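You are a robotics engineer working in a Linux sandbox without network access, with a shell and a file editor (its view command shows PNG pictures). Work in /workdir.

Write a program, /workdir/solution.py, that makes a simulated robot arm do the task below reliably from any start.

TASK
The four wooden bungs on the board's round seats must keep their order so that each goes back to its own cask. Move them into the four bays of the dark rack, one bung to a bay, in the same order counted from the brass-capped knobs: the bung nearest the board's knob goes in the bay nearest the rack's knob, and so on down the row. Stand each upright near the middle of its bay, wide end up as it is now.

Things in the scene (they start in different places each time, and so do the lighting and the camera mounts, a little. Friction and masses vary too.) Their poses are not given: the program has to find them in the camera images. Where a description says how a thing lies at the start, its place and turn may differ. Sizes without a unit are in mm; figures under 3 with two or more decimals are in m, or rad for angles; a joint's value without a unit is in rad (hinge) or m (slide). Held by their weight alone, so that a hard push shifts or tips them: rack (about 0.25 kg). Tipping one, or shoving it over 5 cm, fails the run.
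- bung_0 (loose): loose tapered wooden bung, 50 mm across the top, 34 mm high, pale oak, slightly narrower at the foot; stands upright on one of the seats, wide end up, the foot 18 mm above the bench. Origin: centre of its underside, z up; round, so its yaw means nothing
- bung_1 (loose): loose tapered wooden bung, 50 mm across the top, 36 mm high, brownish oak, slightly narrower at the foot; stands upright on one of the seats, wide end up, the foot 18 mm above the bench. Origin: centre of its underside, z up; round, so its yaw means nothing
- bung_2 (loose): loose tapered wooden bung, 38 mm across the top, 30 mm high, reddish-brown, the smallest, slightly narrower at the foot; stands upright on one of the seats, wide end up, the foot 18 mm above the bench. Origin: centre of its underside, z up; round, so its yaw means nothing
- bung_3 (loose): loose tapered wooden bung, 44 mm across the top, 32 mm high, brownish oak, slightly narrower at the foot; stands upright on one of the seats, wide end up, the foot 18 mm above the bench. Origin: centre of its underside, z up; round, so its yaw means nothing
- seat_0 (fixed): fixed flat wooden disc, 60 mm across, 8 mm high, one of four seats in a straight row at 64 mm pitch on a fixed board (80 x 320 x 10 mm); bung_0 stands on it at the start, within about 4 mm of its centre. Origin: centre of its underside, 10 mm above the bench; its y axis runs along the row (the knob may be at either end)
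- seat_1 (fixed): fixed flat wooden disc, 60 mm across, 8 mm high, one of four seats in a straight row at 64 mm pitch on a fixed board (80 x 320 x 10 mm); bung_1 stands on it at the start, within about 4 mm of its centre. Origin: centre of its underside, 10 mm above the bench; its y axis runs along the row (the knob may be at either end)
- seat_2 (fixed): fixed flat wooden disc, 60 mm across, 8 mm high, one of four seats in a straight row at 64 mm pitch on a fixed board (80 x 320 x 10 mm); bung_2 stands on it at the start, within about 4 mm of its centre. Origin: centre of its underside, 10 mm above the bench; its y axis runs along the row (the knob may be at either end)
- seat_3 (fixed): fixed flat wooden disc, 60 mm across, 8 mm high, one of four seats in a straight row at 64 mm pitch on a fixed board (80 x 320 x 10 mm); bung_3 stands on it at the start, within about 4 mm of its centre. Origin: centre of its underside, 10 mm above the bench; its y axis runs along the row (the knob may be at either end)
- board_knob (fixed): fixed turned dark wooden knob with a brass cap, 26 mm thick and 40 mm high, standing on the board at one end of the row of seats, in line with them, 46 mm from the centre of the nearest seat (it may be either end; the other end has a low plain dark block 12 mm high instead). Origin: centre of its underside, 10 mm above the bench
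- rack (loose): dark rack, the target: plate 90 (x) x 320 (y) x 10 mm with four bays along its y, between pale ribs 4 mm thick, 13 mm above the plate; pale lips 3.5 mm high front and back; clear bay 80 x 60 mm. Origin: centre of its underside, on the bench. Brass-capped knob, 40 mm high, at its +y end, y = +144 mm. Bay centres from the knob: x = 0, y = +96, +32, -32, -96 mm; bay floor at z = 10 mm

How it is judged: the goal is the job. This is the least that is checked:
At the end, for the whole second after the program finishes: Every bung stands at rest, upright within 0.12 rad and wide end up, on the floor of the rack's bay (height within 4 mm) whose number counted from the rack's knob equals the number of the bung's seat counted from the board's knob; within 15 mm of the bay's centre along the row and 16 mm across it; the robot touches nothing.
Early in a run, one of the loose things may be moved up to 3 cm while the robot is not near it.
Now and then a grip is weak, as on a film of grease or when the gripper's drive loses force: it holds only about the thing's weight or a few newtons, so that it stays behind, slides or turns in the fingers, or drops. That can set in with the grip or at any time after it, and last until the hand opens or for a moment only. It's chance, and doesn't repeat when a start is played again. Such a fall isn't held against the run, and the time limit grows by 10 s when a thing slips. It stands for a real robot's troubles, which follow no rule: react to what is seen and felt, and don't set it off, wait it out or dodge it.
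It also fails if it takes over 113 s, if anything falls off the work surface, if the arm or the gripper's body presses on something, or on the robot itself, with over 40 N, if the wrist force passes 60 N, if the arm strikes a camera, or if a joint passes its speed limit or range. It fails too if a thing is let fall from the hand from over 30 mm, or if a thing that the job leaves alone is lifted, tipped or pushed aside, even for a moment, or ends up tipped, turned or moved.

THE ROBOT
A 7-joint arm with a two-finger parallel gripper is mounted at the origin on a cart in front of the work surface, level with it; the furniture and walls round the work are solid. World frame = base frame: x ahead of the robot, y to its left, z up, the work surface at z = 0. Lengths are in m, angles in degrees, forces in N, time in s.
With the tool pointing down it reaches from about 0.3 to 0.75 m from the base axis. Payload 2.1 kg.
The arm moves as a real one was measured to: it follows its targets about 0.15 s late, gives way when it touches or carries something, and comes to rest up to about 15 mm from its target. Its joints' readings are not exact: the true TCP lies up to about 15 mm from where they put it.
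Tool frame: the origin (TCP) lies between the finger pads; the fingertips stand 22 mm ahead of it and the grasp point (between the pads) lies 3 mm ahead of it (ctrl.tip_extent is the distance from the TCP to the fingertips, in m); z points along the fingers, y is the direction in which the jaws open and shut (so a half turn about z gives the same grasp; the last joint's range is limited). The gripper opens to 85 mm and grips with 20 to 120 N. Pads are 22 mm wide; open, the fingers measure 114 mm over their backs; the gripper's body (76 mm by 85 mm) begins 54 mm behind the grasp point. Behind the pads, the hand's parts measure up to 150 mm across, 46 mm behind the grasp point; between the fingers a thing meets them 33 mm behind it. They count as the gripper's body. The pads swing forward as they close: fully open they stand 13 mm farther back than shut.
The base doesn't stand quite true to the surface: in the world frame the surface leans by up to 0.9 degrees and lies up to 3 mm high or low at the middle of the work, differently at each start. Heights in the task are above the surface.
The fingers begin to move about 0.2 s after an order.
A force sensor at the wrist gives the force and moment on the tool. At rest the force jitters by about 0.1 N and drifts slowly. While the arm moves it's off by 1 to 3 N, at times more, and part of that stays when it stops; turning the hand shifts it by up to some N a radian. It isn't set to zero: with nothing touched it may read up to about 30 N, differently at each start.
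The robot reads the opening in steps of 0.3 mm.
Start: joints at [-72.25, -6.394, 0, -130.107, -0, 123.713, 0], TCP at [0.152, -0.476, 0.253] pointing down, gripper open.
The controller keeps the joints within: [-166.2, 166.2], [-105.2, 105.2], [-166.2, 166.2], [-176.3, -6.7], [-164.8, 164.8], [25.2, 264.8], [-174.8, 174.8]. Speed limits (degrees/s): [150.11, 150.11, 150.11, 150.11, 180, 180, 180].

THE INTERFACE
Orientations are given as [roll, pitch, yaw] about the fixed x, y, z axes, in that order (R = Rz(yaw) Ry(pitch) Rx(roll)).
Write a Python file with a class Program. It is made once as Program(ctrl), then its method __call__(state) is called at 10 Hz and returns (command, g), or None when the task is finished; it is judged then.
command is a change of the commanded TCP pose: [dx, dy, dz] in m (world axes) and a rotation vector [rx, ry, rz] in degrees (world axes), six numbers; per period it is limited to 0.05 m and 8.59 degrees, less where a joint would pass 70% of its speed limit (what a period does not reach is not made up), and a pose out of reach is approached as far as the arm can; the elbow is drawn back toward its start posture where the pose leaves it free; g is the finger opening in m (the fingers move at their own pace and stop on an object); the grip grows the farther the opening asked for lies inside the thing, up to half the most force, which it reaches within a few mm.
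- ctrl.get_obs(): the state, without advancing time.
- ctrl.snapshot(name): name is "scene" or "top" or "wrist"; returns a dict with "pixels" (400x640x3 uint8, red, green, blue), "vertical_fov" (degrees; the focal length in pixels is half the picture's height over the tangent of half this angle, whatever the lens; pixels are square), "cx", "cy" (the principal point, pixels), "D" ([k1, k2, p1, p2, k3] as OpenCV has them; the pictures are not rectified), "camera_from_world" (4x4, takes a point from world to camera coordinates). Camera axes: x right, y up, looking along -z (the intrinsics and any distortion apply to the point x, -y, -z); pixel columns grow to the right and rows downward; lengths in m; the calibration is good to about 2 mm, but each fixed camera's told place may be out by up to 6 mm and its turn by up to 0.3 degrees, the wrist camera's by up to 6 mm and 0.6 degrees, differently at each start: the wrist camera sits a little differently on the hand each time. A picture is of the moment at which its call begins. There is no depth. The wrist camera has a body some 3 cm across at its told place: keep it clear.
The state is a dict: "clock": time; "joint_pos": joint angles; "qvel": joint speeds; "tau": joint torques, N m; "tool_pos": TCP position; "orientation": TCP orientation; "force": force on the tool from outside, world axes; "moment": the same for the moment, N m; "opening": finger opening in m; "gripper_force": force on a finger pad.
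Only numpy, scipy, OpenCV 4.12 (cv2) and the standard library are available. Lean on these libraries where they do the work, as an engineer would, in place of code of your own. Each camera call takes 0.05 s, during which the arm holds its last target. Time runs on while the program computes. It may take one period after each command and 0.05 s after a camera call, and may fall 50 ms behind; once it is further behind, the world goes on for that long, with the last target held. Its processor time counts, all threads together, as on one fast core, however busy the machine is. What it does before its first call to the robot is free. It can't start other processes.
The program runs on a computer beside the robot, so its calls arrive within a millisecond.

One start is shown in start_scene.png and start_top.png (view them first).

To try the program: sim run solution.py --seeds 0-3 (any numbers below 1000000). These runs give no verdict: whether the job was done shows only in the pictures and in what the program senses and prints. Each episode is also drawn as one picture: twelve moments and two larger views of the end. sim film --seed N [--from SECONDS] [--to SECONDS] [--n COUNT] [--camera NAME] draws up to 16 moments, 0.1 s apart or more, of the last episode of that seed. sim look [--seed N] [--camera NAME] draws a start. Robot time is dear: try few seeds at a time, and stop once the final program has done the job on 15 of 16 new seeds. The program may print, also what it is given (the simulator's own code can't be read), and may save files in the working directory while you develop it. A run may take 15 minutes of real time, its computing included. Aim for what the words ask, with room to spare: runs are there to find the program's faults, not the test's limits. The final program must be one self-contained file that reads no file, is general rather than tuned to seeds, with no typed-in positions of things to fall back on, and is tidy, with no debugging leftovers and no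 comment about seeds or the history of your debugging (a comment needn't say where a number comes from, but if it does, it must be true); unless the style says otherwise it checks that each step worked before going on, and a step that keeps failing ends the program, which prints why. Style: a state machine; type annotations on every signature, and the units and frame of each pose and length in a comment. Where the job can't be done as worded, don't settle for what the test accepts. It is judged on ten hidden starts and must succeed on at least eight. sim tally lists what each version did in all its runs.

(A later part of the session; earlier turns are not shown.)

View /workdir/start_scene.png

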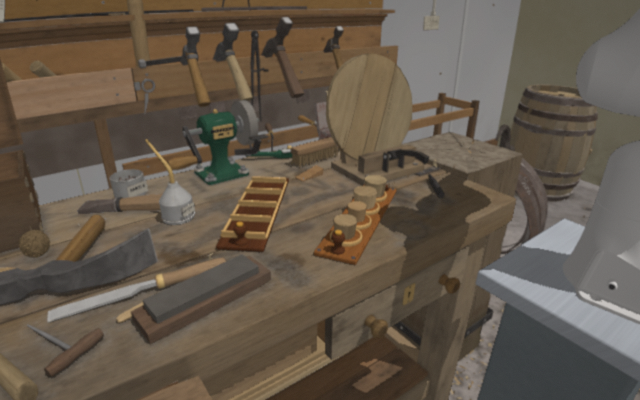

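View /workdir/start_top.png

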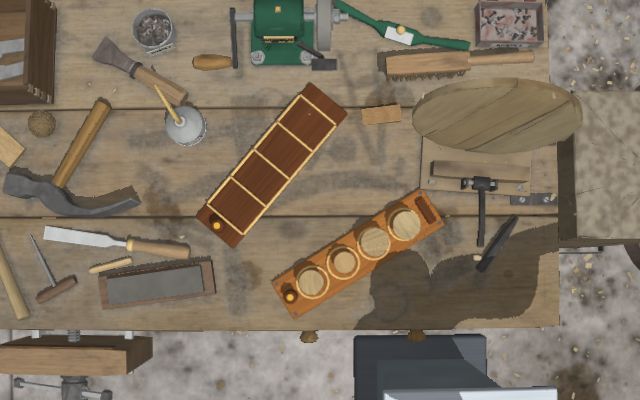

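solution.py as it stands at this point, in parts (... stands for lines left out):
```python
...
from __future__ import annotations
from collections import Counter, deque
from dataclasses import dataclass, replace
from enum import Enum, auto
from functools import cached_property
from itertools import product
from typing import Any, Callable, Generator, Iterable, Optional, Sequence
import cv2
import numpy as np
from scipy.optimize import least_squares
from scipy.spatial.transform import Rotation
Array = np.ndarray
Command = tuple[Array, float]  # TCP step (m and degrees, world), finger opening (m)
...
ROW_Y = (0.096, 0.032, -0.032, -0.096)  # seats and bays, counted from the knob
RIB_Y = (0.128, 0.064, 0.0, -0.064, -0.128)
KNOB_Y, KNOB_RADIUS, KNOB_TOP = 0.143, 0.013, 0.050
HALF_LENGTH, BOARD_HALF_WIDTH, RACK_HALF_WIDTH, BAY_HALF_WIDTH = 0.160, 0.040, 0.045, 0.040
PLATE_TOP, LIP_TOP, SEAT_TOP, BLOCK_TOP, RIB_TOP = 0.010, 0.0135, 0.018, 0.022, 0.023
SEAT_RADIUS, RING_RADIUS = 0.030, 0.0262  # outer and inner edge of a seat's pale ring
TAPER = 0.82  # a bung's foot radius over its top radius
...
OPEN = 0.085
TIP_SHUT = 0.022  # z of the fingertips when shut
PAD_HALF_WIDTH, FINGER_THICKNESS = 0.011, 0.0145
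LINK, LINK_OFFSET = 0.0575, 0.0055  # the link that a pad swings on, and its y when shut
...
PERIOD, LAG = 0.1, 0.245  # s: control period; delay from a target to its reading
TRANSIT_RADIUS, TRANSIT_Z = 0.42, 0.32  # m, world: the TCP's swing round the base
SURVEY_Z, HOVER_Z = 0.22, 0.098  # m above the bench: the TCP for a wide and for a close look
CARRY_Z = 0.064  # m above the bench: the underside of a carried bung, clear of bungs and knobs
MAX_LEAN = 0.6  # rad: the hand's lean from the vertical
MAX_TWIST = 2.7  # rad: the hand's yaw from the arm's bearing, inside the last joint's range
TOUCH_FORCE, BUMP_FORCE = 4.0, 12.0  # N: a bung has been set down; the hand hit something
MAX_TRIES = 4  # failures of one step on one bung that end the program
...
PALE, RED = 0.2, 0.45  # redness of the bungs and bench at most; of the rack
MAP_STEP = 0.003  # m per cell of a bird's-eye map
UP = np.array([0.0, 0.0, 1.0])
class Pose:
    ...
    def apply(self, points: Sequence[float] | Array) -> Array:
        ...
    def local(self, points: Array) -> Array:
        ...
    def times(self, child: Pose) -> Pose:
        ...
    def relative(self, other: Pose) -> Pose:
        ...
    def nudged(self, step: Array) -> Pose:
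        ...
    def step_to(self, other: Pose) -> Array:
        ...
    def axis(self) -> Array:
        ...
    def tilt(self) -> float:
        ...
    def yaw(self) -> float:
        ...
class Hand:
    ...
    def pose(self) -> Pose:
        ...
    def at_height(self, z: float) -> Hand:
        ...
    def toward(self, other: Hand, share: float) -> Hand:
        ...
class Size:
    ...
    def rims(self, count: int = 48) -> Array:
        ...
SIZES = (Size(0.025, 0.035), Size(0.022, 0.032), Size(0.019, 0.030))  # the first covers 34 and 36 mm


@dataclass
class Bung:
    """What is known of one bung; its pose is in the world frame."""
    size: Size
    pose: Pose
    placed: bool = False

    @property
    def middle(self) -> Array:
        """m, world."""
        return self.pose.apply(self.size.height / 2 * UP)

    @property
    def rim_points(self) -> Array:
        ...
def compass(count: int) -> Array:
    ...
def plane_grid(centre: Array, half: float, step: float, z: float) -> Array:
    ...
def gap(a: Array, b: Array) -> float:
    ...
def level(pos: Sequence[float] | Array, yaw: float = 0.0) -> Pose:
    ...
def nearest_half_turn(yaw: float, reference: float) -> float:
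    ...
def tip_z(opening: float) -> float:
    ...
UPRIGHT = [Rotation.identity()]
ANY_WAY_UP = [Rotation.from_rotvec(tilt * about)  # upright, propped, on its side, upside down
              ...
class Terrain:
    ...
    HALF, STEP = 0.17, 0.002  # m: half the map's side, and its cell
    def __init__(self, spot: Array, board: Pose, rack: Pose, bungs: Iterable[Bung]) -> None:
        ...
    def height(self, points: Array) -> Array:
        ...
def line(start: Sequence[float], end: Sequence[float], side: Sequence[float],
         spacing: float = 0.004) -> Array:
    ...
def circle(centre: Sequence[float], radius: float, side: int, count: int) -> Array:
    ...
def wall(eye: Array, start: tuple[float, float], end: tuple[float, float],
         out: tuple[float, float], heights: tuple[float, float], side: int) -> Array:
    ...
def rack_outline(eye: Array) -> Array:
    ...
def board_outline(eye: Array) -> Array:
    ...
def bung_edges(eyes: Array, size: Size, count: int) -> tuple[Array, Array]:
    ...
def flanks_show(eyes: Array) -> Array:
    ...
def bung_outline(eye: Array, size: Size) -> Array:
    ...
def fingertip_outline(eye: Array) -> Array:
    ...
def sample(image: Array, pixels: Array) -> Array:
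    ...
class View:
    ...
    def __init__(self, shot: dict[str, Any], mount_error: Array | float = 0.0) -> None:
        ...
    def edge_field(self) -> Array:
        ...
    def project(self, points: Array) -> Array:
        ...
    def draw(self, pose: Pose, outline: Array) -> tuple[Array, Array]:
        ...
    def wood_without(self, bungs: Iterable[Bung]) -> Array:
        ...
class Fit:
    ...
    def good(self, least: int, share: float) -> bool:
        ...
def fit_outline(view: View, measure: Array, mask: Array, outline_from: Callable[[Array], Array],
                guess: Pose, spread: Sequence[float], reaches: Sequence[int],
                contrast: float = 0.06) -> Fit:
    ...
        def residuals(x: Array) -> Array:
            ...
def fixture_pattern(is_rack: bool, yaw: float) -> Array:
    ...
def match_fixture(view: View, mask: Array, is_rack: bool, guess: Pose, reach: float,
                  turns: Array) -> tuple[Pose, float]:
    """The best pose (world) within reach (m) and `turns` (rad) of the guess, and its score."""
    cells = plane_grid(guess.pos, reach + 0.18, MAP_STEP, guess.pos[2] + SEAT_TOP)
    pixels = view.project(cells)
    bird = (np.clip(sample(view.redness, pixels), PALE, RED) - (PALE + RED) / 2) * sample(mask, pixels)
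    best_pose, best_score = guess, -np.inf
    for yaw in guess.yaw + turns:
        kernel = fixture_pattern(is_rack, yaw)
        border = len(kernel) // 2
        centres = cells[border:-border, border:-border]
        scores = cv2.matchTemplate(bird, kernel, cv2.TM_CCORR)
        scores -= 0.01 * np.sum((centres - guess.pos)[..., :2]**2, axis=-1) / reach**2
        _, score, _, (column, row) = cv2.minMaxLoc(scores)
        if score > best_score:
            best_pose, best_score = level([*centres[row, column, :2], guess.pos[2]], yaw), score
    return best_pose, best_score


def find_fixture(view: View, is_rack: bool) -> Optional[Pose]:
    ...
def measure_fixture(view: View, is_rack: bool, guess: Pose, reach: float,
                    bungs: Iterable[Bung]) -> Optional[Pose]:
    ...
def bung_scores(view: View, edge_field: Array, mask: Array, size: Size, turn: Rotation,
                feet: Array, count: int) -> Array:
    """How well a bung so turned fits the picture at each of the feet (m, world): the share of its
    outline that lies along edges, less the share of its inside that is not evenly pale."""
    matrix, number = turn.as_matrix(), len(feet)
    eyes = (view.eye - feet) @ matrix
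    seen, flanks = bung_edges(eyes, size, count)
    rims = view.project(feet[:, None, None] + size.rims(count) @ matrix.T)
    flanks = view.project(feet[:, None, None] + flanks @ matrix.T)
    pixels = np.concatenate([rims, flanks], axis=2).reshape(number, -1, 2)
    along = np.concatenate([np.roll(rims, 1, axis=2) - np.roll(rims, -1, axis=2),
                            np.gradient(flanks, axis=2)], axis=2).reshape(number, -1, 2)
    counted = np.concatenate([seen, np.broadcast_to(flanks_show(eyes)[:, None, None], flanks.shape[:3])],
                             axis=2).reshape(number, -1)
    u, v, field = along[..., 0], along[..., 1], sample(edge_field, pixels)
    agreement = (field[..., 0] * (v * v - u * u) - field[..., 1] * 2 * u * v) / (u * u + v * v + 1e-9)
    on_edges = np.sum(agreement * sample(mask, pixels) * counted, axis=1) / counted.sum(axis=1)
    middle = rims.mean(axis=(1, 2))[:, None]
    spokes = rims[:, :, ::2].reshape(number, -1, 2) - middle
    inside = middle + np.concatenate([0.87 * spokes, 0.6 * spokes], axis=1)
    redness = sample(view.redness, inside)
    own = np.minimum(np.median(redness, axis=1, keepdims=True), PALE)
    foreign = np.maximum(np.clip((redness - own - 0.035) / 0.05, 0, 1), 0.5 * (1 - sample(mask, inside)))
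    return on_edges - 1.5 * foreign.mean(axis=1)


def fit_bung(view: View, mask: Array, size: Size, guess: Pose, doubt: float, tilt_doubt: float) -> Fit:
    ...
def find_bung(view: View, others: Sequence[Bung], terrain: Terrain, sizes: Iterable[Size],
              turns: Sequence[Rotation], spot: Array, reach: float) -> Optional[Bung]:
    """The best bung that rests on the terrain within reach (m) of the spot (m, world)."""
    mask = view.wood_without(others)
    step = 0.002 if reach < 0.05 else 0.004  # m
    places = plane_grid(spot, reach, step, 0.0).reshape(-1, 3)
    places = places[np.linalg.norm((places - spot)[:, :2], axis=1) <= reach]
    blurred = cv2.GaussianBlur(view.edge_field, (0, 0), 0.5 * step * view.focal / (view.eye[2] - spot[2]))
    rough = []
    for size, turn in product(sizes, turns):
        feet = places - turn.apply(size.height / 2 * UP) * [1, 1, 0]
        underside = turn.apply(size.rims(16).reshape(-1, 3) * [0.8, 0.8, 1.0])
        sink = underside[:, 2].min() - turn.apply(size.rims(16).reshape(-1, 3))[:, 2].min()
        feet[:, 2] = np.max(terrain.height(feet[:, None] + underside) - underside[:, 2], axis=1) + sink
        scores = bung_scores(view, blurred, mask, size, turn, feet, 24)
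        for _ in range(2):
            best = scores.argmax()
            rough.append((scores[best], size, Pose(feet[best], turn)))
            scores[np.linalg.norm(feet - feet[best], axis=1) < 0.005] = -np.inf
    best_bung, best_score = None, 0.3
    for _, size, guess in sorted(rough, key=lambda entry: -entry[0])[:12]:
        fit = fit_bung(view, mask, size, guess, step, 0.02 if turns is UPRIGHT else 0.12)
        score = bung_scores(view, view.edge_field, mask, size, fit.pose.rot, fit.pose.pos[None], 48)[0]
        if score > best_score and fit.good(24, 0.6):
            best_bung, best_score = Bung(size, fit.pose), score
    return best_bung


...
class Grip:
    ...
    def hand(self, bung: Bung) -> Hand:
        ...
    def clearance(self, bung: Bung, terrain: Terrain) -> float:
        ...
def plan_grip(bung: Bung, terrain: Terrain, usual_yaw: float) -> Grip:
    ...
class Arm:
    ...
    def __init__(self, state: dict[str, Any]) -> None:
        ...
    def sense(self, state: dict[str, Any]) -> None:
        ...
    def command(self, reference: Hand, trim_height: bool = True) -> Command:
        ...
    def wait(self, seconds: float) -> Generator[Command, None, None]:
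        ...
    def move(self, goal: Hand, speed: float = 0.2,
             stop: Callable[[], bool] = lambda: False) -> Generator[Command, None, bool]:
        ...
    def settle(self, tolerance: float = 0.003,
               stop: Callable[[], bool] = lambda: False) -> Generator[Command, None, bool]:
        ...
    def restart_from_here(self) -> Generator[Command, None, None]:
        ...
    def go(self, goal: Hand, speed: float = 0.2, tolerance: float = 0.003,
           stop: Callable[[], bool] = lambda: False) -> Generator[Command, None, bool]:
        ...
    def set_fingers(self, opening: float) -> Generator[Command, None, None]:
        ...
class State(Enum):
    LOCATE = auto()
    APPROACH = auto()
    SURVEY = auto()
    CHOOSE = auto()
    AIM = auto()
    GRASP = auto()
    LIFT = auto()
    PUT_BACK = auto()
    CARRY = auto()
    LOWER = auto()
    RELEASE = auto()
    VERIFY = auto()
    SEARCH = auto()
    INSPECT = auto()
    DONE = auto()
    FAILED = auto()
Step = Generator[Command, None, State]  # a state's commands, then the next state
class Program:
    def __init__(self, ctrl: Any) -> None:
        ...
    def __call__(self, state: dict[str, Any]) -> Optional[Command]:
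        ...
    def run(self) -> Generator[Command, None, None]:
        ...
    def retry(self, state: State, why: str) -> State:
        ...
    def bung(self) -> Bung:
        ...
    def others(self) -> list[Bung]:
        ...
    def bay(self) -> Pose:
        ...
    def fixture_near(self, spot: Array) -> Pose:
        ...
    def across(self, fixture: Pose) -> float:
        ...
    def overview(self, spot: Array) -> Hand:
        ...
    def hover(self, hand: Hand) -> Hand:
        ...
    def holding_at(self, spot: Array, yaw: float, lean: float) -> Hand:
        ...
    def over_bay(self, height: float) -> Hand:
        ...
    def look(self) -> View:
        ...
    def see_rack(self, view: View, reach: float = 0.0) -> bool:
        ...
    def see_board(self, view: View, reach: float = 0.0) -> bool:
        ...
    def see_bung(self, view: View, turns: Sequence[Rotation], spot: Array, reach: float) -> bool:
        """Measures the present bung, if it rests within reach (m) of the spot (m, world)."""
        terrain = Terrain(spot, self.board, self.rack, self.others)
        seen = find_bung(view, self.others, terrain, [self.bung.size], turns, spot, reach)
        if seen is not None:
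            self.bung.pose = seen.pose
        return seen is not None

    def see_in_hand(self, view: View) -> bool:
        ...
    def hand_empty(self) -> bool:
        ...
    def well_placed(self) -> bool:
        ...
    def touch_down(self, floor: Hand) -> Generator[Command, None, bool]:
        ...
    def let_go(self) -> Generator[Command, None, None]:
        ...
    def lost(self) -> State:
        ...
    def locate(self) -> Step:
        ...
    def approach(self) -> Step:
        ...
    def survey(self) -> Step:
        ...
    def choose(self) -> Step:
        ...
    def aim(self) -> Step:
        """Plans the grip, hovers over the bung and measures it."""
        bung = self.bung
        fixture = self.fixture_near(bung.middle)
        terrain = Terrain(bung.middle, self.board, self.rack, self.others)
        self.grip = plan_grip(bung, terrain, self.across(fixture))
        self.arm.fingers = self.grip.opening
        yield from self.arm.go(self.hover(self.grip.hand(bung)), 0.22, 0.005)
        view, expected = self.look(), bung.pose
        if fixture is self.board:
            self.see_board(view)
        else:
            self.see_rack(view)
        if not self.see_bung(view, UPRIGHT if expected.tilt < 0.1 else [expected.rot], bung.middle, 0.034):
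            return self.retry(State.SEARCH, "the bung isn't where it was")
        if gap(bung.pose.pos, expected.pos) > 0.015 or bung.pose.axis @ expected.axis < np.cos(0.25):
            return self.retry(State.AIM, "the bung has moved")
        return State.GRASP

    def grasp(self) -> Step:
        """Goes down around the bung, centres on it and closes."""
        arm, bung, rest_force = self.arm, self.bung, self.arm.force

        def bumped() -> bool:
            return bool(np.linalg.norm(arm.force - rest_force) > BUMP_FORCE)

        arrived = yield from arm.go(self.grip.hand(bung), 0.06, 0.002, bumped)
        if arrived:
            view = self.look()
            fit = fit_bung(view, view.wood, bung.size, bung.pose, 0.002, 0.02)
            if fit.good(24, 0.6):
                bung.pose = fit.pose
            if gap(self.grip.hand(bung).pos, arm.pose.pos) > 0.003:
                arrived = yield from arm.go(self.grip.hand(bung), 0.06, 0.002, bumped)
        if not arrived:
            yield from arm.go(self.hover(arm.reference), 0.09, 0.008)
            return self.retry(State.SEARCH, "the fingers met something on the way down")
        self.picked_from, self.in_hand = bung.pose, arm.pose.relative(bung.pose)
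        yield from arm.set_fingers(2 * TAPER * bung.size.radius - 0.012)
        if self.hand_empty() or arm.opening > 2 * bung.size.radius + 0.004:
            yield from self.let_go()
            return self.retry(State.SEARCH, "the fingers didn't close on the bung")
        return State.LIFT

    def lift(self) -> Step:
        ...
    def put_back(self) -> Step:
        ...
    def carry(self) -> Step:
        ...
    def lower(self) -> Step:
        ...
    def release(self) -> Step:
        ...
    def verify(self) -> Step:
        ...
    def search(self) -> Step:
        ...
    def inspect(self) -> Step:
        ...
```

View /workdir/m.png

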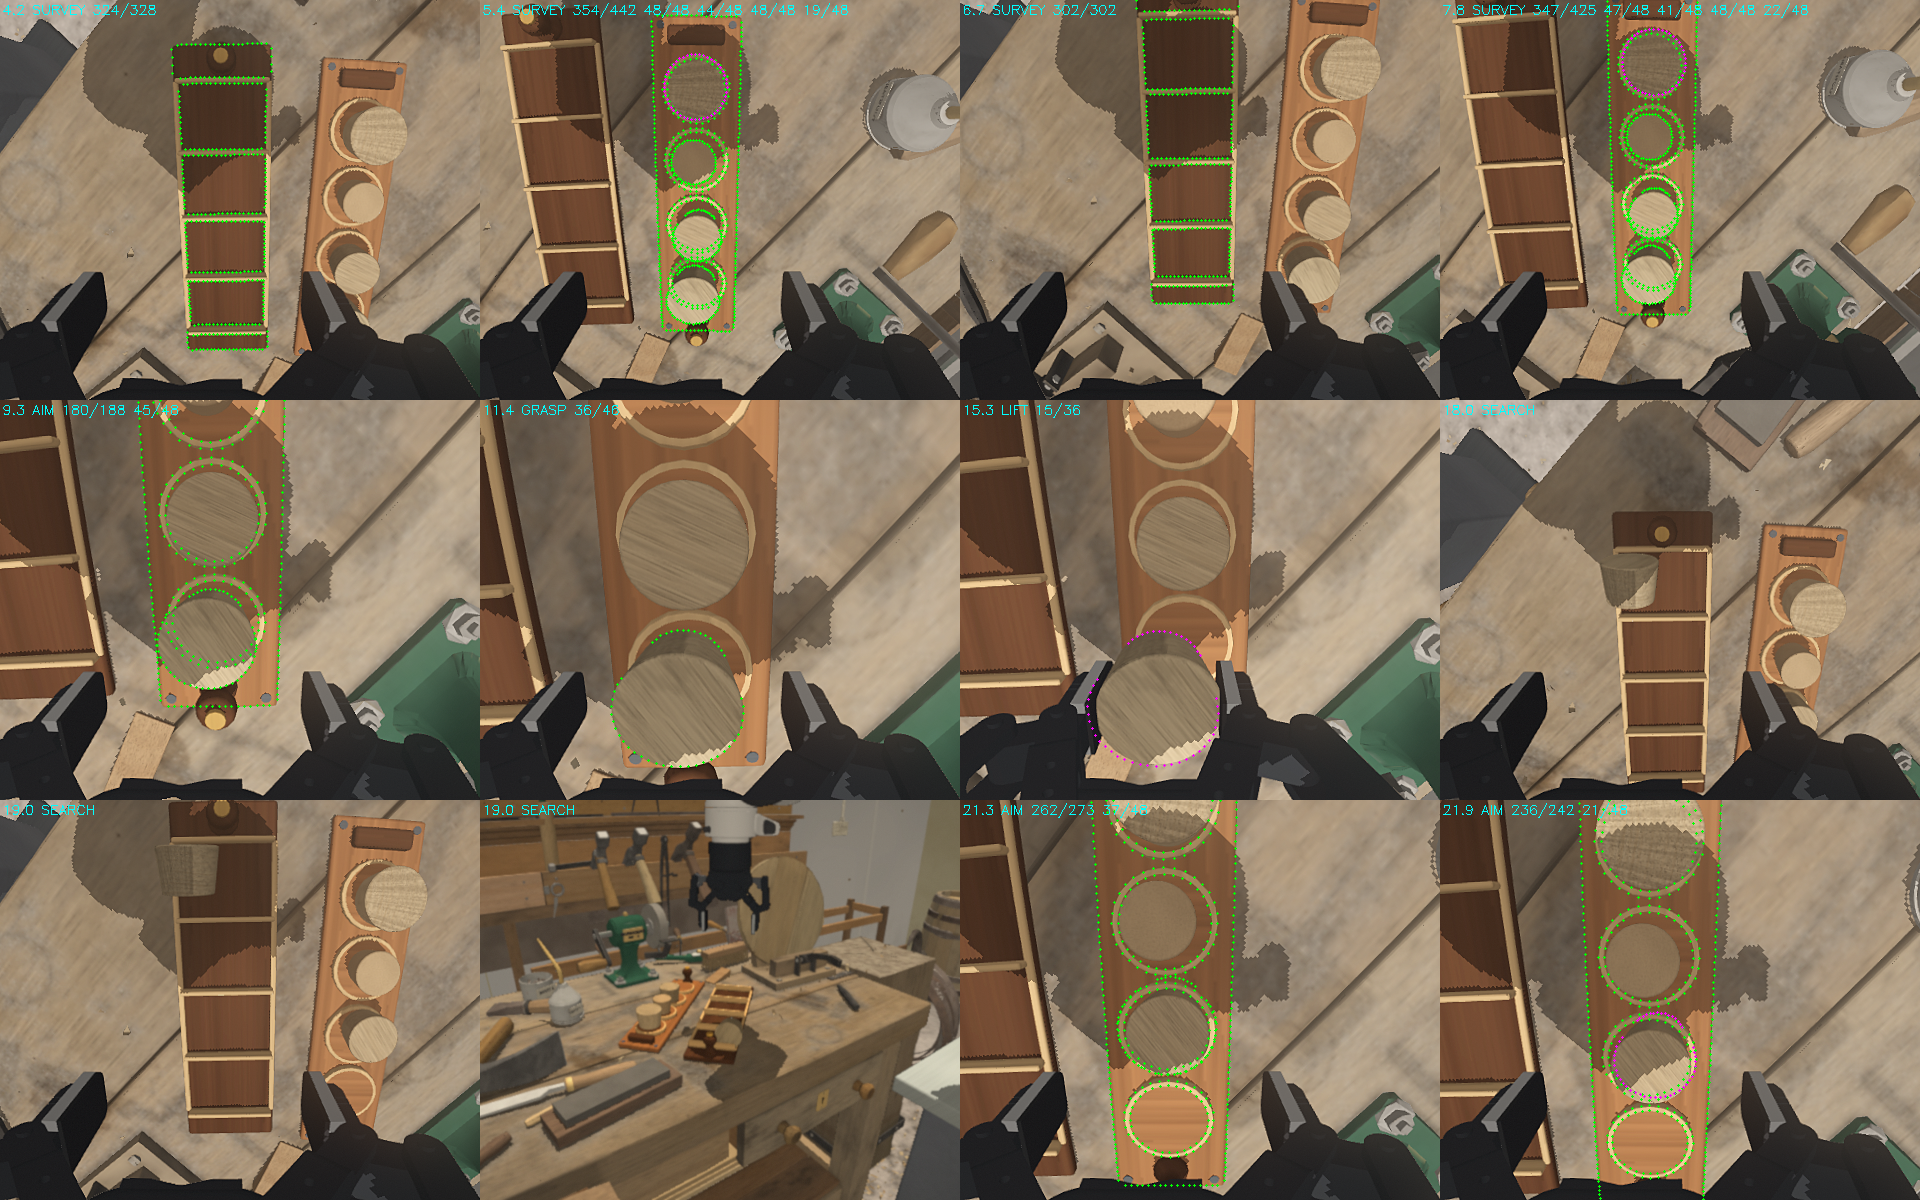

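```bash
cd /workdir; cat > dev/t9.py <<'E'
import pickle,glob,sys,time; sys.path.insert(0,'.')
import solution as S
from solution import *
np.set_printoptions(precision=1,suppress=True,linewidth=200)
def P(t): return Pose(t[0],Rotation.from_quat(t[1]))
log,shots=pickle.load(open('dev/drops/r_23891_2a5d.pkl','rb')); s=[s for s in shots if s['state']=='AIM'][0]; sv=[s for s in shots if s['state']=='SURVEY'][-1]; v=View(sv['shot'],sv['me']); B=P(s['board']); R=P(s['rack'])
fb=S.fit_bung
def f(view,mask,size,guess,*a):
    r=fb(view,mask,size,guess,*a); print(size.radius,B.local(guess.pos)*1e3,B.local(r.pose.pos)*1e3,r.agreeing,r.visible,bung_scores(v,v.edge_field,mask,size,r.pose.rot,r.pose.pos[None],48)*100); return r
S.fit_bung=f
T=Terrain(B.pos,B,R,()); find_bung(v,(),T,SIZES,UPRIGHT,B.apply([0,-.032,.018]),.035); print(B.local(s['bungs'][2][2])*1e3)
g=lambda a:cv2.cvtColor(np.clip(a*255,0,255).astype(np.uint8),cv2.COLOR_GRAY2BGR)
cv2.imwrite('m.png',cv2.resize(np.hstack([x[20:260,220:380] for x in (sv['shot']['pixels'][...,::-1],g(v.redness*2.5),g(np.linalg.norm(v.edge_field,axis=2)),g(v.wood))]),None,fx=3,fy=3))
E
python3 dev/t9.py
```

View /workdir/m.png

```text
0.025 [ -0.4 -36.4  18.4] [ -1.  -36.5  19.8] 28 48 [79.3]
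0.022 [ -2.5 -39.9  18.3] [ -0.8 -40.4  18.5] 20 48 [38.]
0.022 [  4.1 -36.8  18.3] [  4.5 -37.8  18.4] 20 48 [39.3]
0.019 [  3.7 -41.3  18.3] [  3.4 -42.3  18.4] 27 48 [37.1]
0.019 [  7.9 -34.5  18.3] [  7.9 -33.9  18.4] 19 48 [35.1]
0.025 [  0.9 -41.9  18.4] [  0.5 -38.   19.1] 14 48 [62.6]
[  0.6 -34.9  18.3]
```

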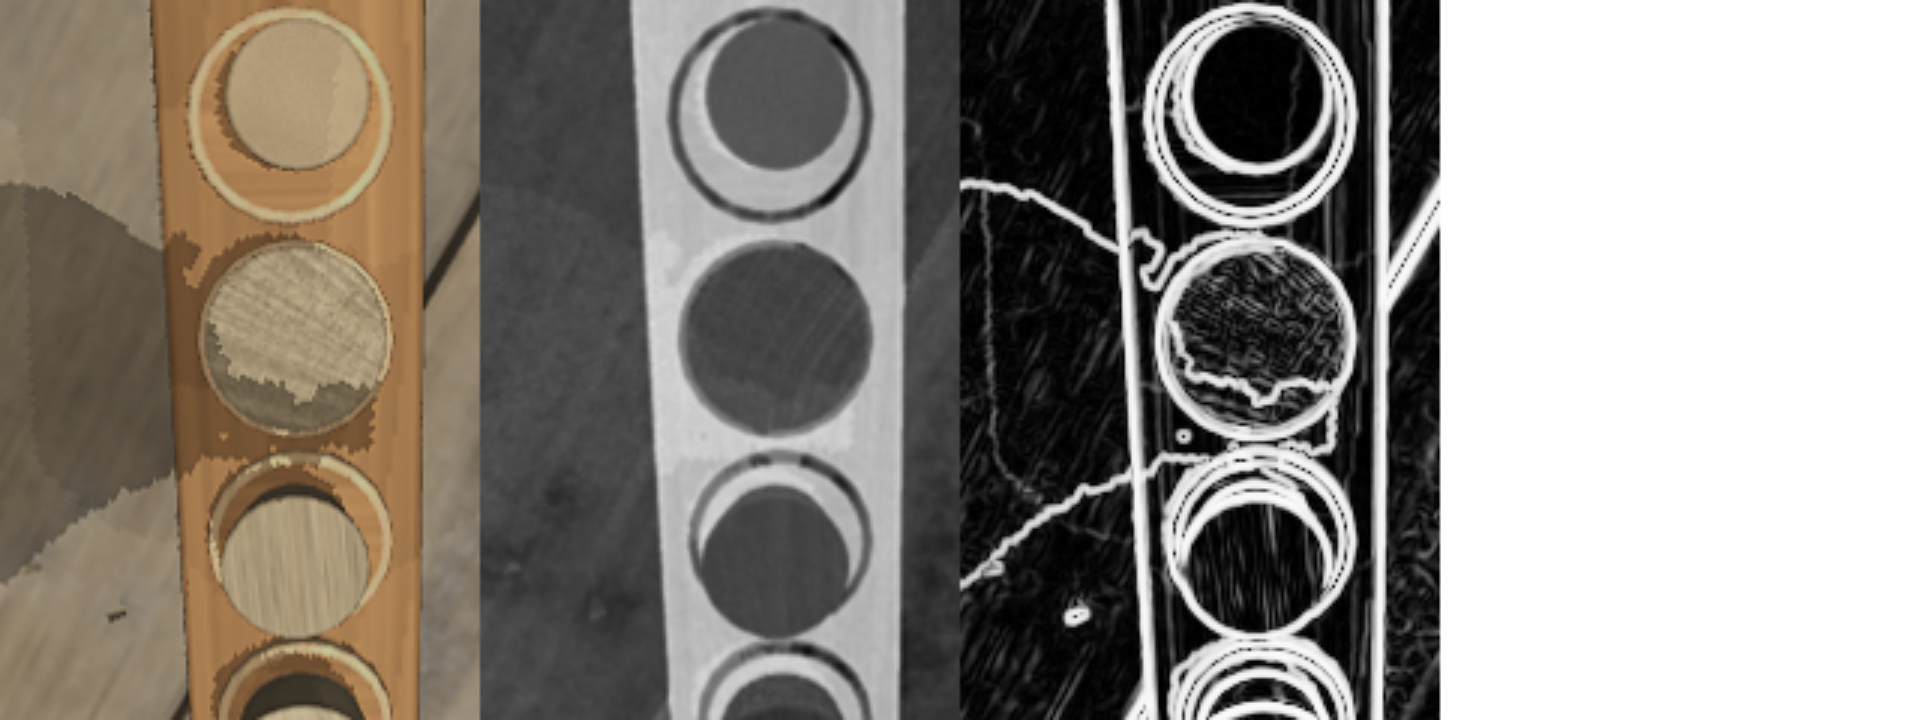

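```bash
cd /workdir; python3 - <<'E'
s=open('solution.py').read()
def rep(a,b):
    global s
    assert s.count(a)==1,a; s=s.replace(a,b)
rep("None, 0.3\n","None, 0.45\n")
rep("if score > best_score and fit.good(24, 0.6):","if score > best_score:")
rep("    placed: bool = False\n","    handled: bool = False  # it has been gripped, so its size is certain\n    placed: bool = False\n")
rep("""terrain, [self.bung.size], turns, spot, reach)
        if seen is not None:
            self.bung.pose = seen.pose""","""terrain, sizes, turns, spot, reach)
        if seen is not None:
            self.bung.size, self.bung.pose = seen.size, seen.pose""")
rep("        seen = find_bung(view, self.others","        sizes = SIZES if turns is UPRIGHT and not self.bung.handled else [self.bung.size]\n        seen = find_bung(view, self.others")
rep("        return State.LIFT\n","        bung.handled = True\n        return State.LIFT\n")
open('solution.py','w').write(s)
E
OMP_NUM_THREADS=1 OPENBLAS_NUM_THREADS=1 python3 dev/t8.py
```

View /workdir/m.png

```text
dev/drops/r_23891_2a5d.pkl 0.41 (50, 0.93, [0.6, 97.6, 17.7], 0.02) (44, 0.87, [1.4, 30.7, 17.0], 0.02) (50, 0.79, [-1.0, -36.5, 19.8], 0.02) (38, 0.77, [-2.7, -99.9, 18.8], 0.03)
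    0 1.53 0.75 [553.4 390.8  35. ] 1.5
      FALSE 0.53
    1 1.38 0.87 [479.3 230.   23.6] 0.01
      FALSE 0.57
    2 1.52 0.88 [640.9 313.1  20.5] 0.41
      FALSE 0.55
    3 1.41 0.72 [695.3 292.2  28.8] 1.54
      FALSE 0.57
dev/drops/r_23891_86f9.pkl 0.36 (50, 0.89, [2.7, 95.3, 18.0], 0.02) (44, 0.87, [-1.8, 34.1, 17.6], 0.02) (38, 0.93, [1.0, -34.9, 17.2], 0.03) (50, 0.81, [-2.7, -93.4, 19.7], 0.03)
    0 1.46 0.63 [400.2 311.2  31.9] 1.43
      FALSE 0.51
    1 1.48 0.81 [601.1 326.4  22.3] 0.14
      FALSE 0.69
    2 1.52 0.69 [494.2 221.5  11.6] 0.01
      FALSE 0.55
    3 1.48 0.75 [535.9 374.1  18.9] 0.05
      FALSE 0.6
dev/drops/r_23891_cc5a.pkl 0.35 (50, 0.91, [-0.8, 99.0, 17.0], 0.0) (38, 0.94, [-0.6, 33.7, 16.8], 0.02) (44, 0.85, [-2.1, -34.8, 17.4], 0.01) (50, 0.89, [-1.0, -96.1, 17.3], 0.01)
    0 1.37 0.76 [401.3 320.5  19.6] 1.5
      FALSE 0.56
    1 1.51 0.93 [527.  307.7   9.1] 0.04
      FALSE 0.52
    2 1.39 0.61 [467.9 204.   16. ] 1.45
      FALSE 0.55
    3 1.46 0.61 [544.5 141.3  43.3] 2.84
      FALSE 0.48
dev/drops/r_23892_eb40.pkl 0.41 (50, 0.91, [2.3, 97.3, 17.1], 0.01) (50, 0.88, [-2.7, 34.1, 17.6], 0.02) (38, 0.79, [-0.5, -34.5, 17.1], 0.02) (44, 0.85, [1.3, -96.0, 17.5], 0.02)
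    0 1.39 0.86 [476.8 427.2  19.5] 0.02
      FALSE 0.55
    1 1.43 0.67 [498.2 317.5  39. ] 3.08
      FALSE 0.54
    2 1.31 0.77 [469.3 206.7  11.4] 0.03
      FALSE 0.49
    3 1.38 0.84 [489.4 130.8  18.1] 0.36
dev/old/r_2236489.pkl 0.37 (44, 0.86, [1.4, 95.7, 17.2], 0.01) (50, 0.91, [0.6, 33.7, 17.1], 0.01) (50, 0.9, [1.2, -29.7, 17.4], 0.03) (38, 0.91, [-1.2, -97.3, 16.7], 0.02)
dev/old/r_2237642.pkl 0.38 (44, 0.83, [-0.3, 96.3, 19.0], 0.02) (50, 0.82, [1.5, 34.0, 19.9], 0.01) (50, 0.88, [0.5, -31.2, 17.8], 0.01) (38, 0.77, [1.3, -95.1, 17.8], 0.01)
dev/old/r_2237643.pkl 0.36 (50, 0.81, [0.6, 95.8, 19.7], 0.03) (50, 0.86, [-0.6, 33.6, 17.4], 0.03) (38, 0.78, [2.4, -34.9, 17.7], 0.01) (44, 0.89, [-1.1, -95.6, 17.7], 0.01)
```

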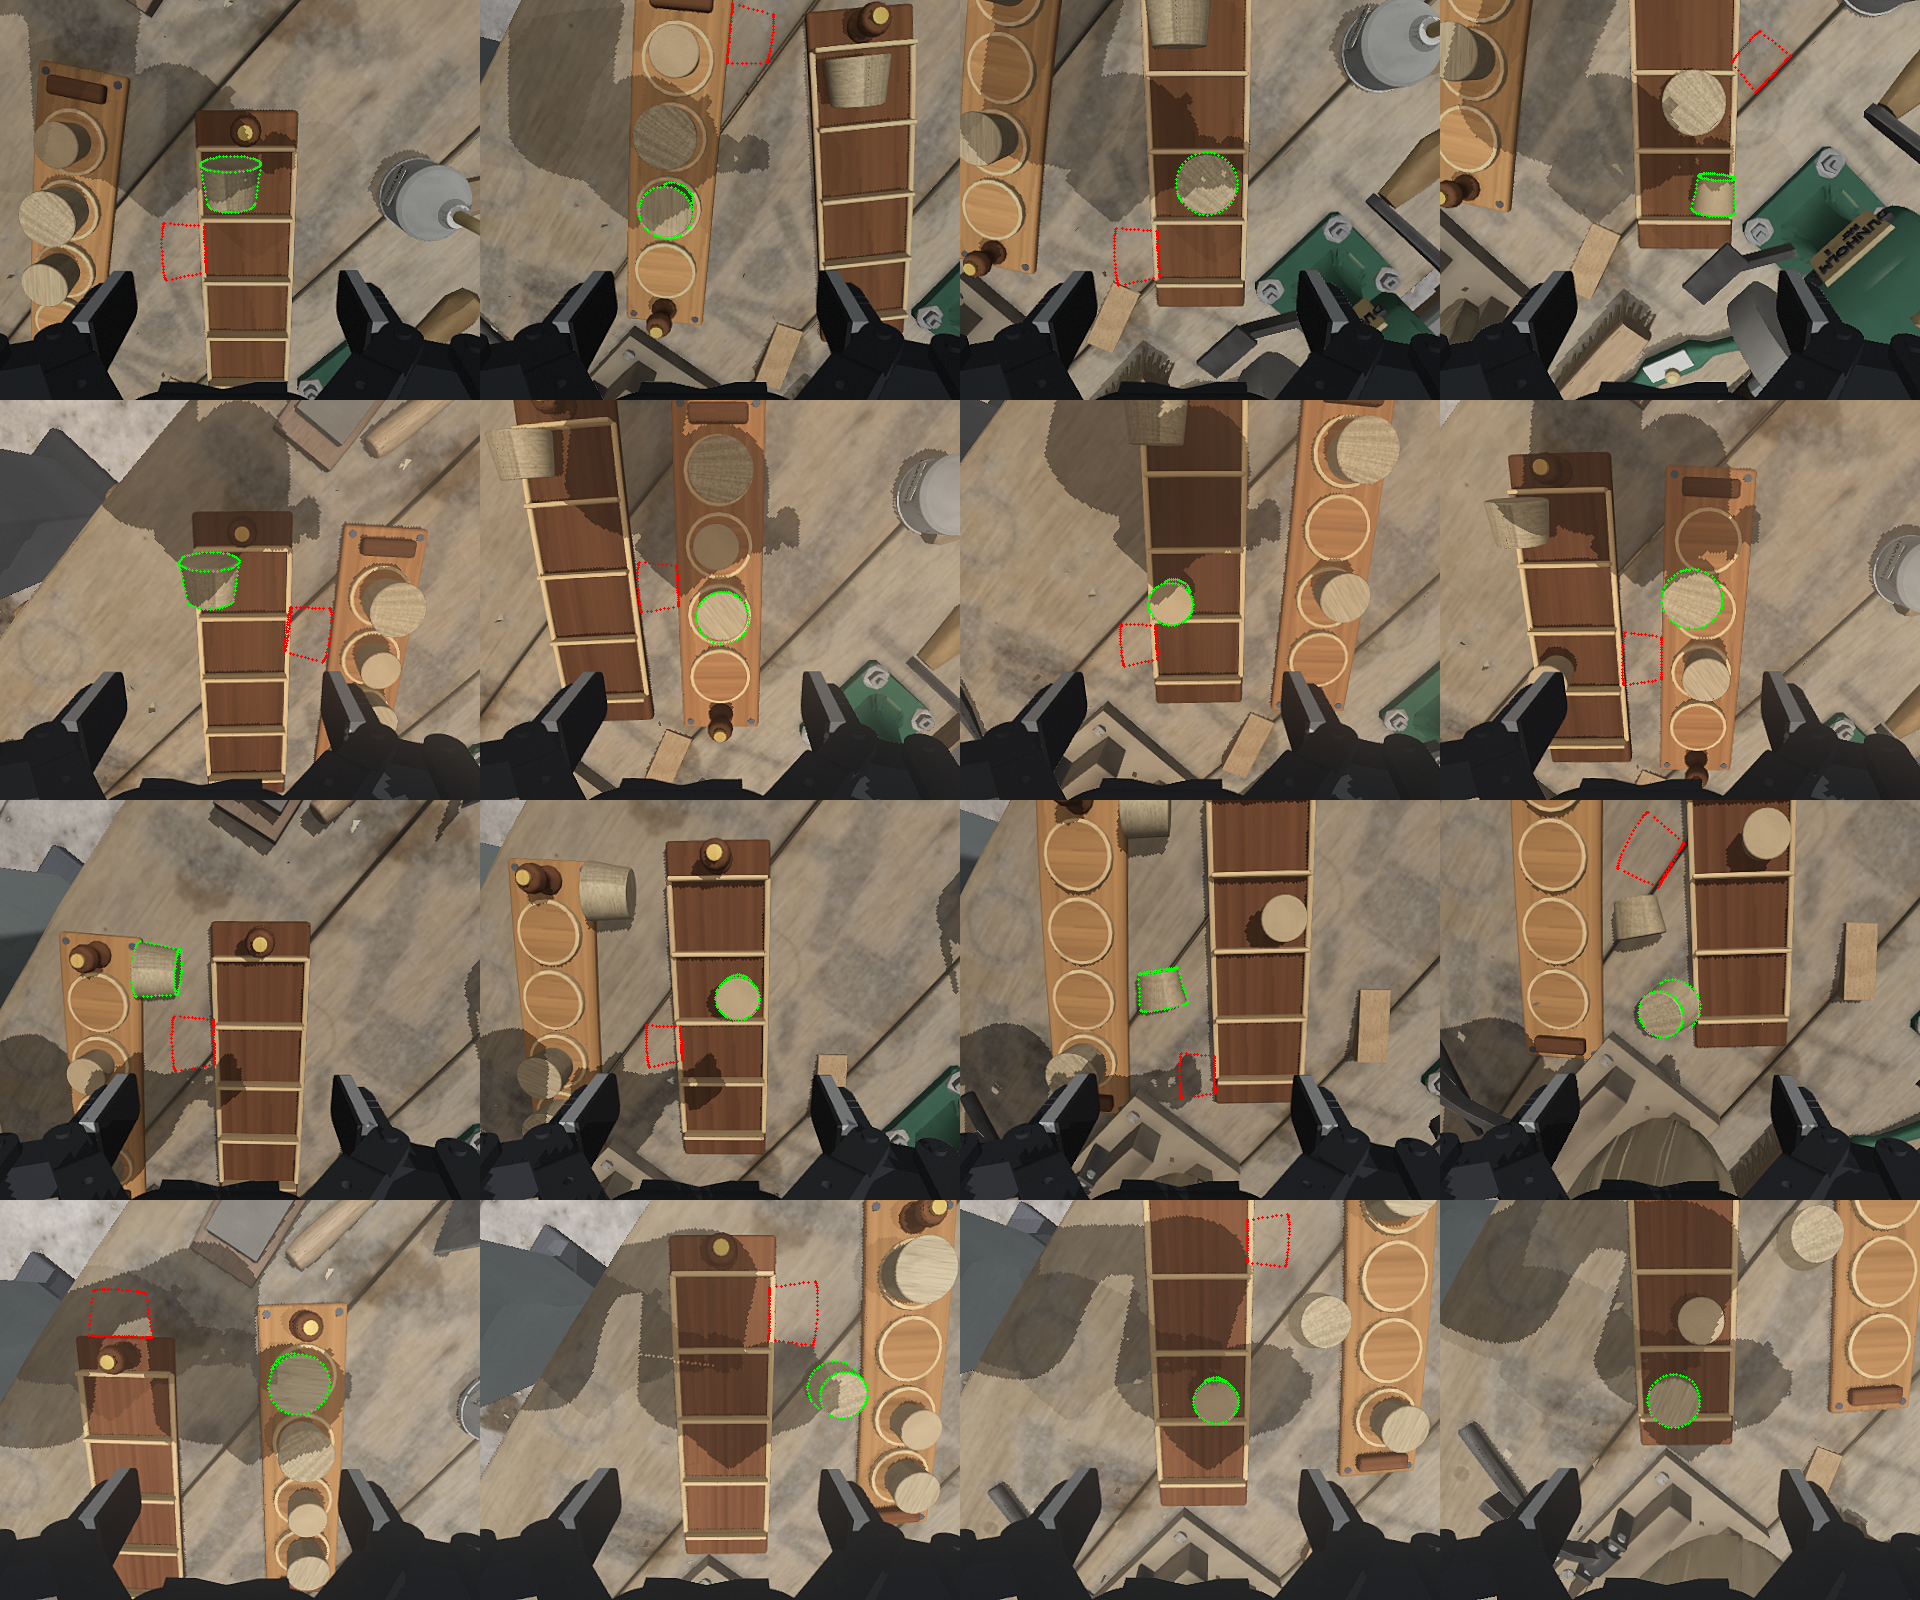

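```bash
cd /workdir; python3 - <<'E'
s=open('solution.py').read()
def rep(a,b):
    global s
    assert s.count(a)==1,a; s=s.replace(a,b)
i=s.index("    along = np.concatenate([np.roll"); j=s.index("    spokes = ")
s=s[:i]+'''    along = np.concatenate([(np.roll(rims, 1, axis=2) - np.roll(rims, -1, axis=2)) / 2,
                            np.gradient(flanks, axis=2)], axis=2).reshape(number, -1, 2)
    counted = np.concatenate([seen, np.broadcast_to(flanks_show(eyes)[:, None, None], flanks.shape[:3])],
                             axis=2).reshape(number, -1)
    u, v, field = along[..., 0], along[..., 1], sample(edge_field, pixels)
    length = np.hypot(u, v) + 1e-6  # px of outline that each sample stands for
    agreement = (field[..., 0] * (v * v - u * u) - field[..., 1] * 2 * u * v) / length**2 * sample(mask, pixels)
    middle = rims.mean(axis=(1, 2))[:, None]
    halves = [counted * length * ((pixels - middle) @ way > 0) for way in compass(6)[:, :2]]
    shares = [np.sum(agreement * half, axis=1) / (half.sum(axis=1) + 1e-6) for half in halves]
    on_edges = (np.mean(shares, axis=0) + np.min(shares, axis=0)) / 2  # the worst half weighs most
'''+s[j:]
rep("UPRIGHT if expected.tilt < 0.1 else [expected.rot], bung.middle, 0.034):","turns, bung.middle, 0.034):")
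rep("        if not self.see_bung(view, turns,","        turns = UPRIGHT if expected.tilt < 0.1 else [expected.rot, *UPRIGHT]\n        if not self.see_bung(view, turns,")
rep("None, 0.45\n","None, 0.25\n")
open('solution.py','w').write(s)
E
OMP_NUM_THREADS=1 OPENBLAS_NUM_THREADS=1 python3 dev/t8.py
```

```text
dev/drops/r_23891_2a5d.pkl 0.46 (50, 0.92, [0.6, 97.6, 17.7], 0.02) (44, 0.84, [1.1, 30.4, 17.3], 0.02) (50, 0.76, [-1.0, -36.5, 19.8], 0.02) (38, 0.73, [-3.6, -100.3, 19.0], 0.03)
    0 2.05 0.72 [553.2 390.7  35.4] 1.5
      FALSE 0.26
    1 1.87 0.82 [479.3 230.   23.6] 0.01
      FALSE 0.25
    2 2.00 0.85 [640.9 313.1  20.5] 0.41
      FALSE 0.28
    3 2.07 0.78 [695.3 292.2  28.8] 1.54
      FALSE 0.41
dev/drops/r_23891_86f9.pkl 0.41 (50, 0.89, [2.7, 95.3, 18.0], 0.02) (44, 0.86, [-1.8, 34.1, 17.6], 0.02) (38, 0.93, [1.5, -34.9, 17.1], 0.03) (50, 0.77, [-2.7, -93.4, 19.7], 0.03)
    0 2.05 0.58 [400.2 311.2  31.9] 1.43
      FALSE 0.46
    1 2.14 0.77 [601.1 326.4  22.3] 0.14
      FALSE 0.55
    2 2.01 0.55 [494.2 221.5  11.6] 0.01
      FALSE 0.31
    3 2.09 0.72 [535.9 374.1  18.9] 0.05
      FALSE 0.53
dev/drops/r_23891_cc5a.pkl 0.42 (50, 0.9, [-0.8, 99.0, 17.0], 0.0) (38, 0.93, [-0.6, 33.7, 16.8], 0.02) (44, 0.79, [-2.1, -34.8, 17.4], 0.01) (50, 0.88, [-1.0, -96.1, 17.3], 0.01)
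    0 1.93 0.79 [401.2 320.7  19.9] 1.5
      FALSE 0.29
    1 2.04 0.92 [527.  307.7   9.1] 0.04
      FALSE 0.28
    2 1.94 0.67 [467.9 204.   16. ] 1.45
      FALSE 0.28
    3 2.04 0.53 [544.5 141.4  43.4] 2.84
      FALSE 0.29
dev/drops/r_23892_eb40.pkl 0.42 (50, 0.89, [2.2, 97.5, 17.1], 0.01) (50, 0.88, [-2.7, 34.1, 17.6], 0.02) (38, 0.75, [-0.3, -34.3, 17.5], 0.01) (44, 0.84, [1.4, -96.3, 17.1], 0.01)
    0 1.91 0.85 [476.8 427.2  19.5] 0.02
      FALSE 0.33
    1 2.12 0.6 [498.2 317.5  39. ] 3.08
    2 1.99 0.75 [469.3 206.7  11.4] 0.03
      FALSE 0.25
    3 1.91 0.81 [489.4 130.8  18.1] 0.36
dev/old/r_2236489.pkl 0.44 (44, 0.81, [1.2, 96.0, 16.8], 0.01) (50, 0.9, [0.6, 33.7, 17.1], 0.01) (50, 0.89, [1.2, -29.7, 17.4], 0.03) (38, 0.89, [-1.2, -97.3, 16.7], 0.02)
dev/old/r_2237642.pkl 0.44 (44, 0.78, [-0.3, 96.3, 19.0], 0.02) (50, 0.8, [1.5, 34.0, 19.9], 0.01) (50, 0.83, [0.5, -31.2, 17.8], 0.01) (38, 0.67, [1.3, -95.1, 17.8], 0.01)
dev/old/r_2237643.pkl 0.43 (50, 0.8, [0.6, 95.8, 19.7], 0.03) (50, 0.84, [-0.6, 33.6, 17.4], 0.03) (38, 0.7, [2.4, -34.9, 17.7], 0.01) (44, 0.89, [-0.9, -96.0, 17.2], 0.01)
```

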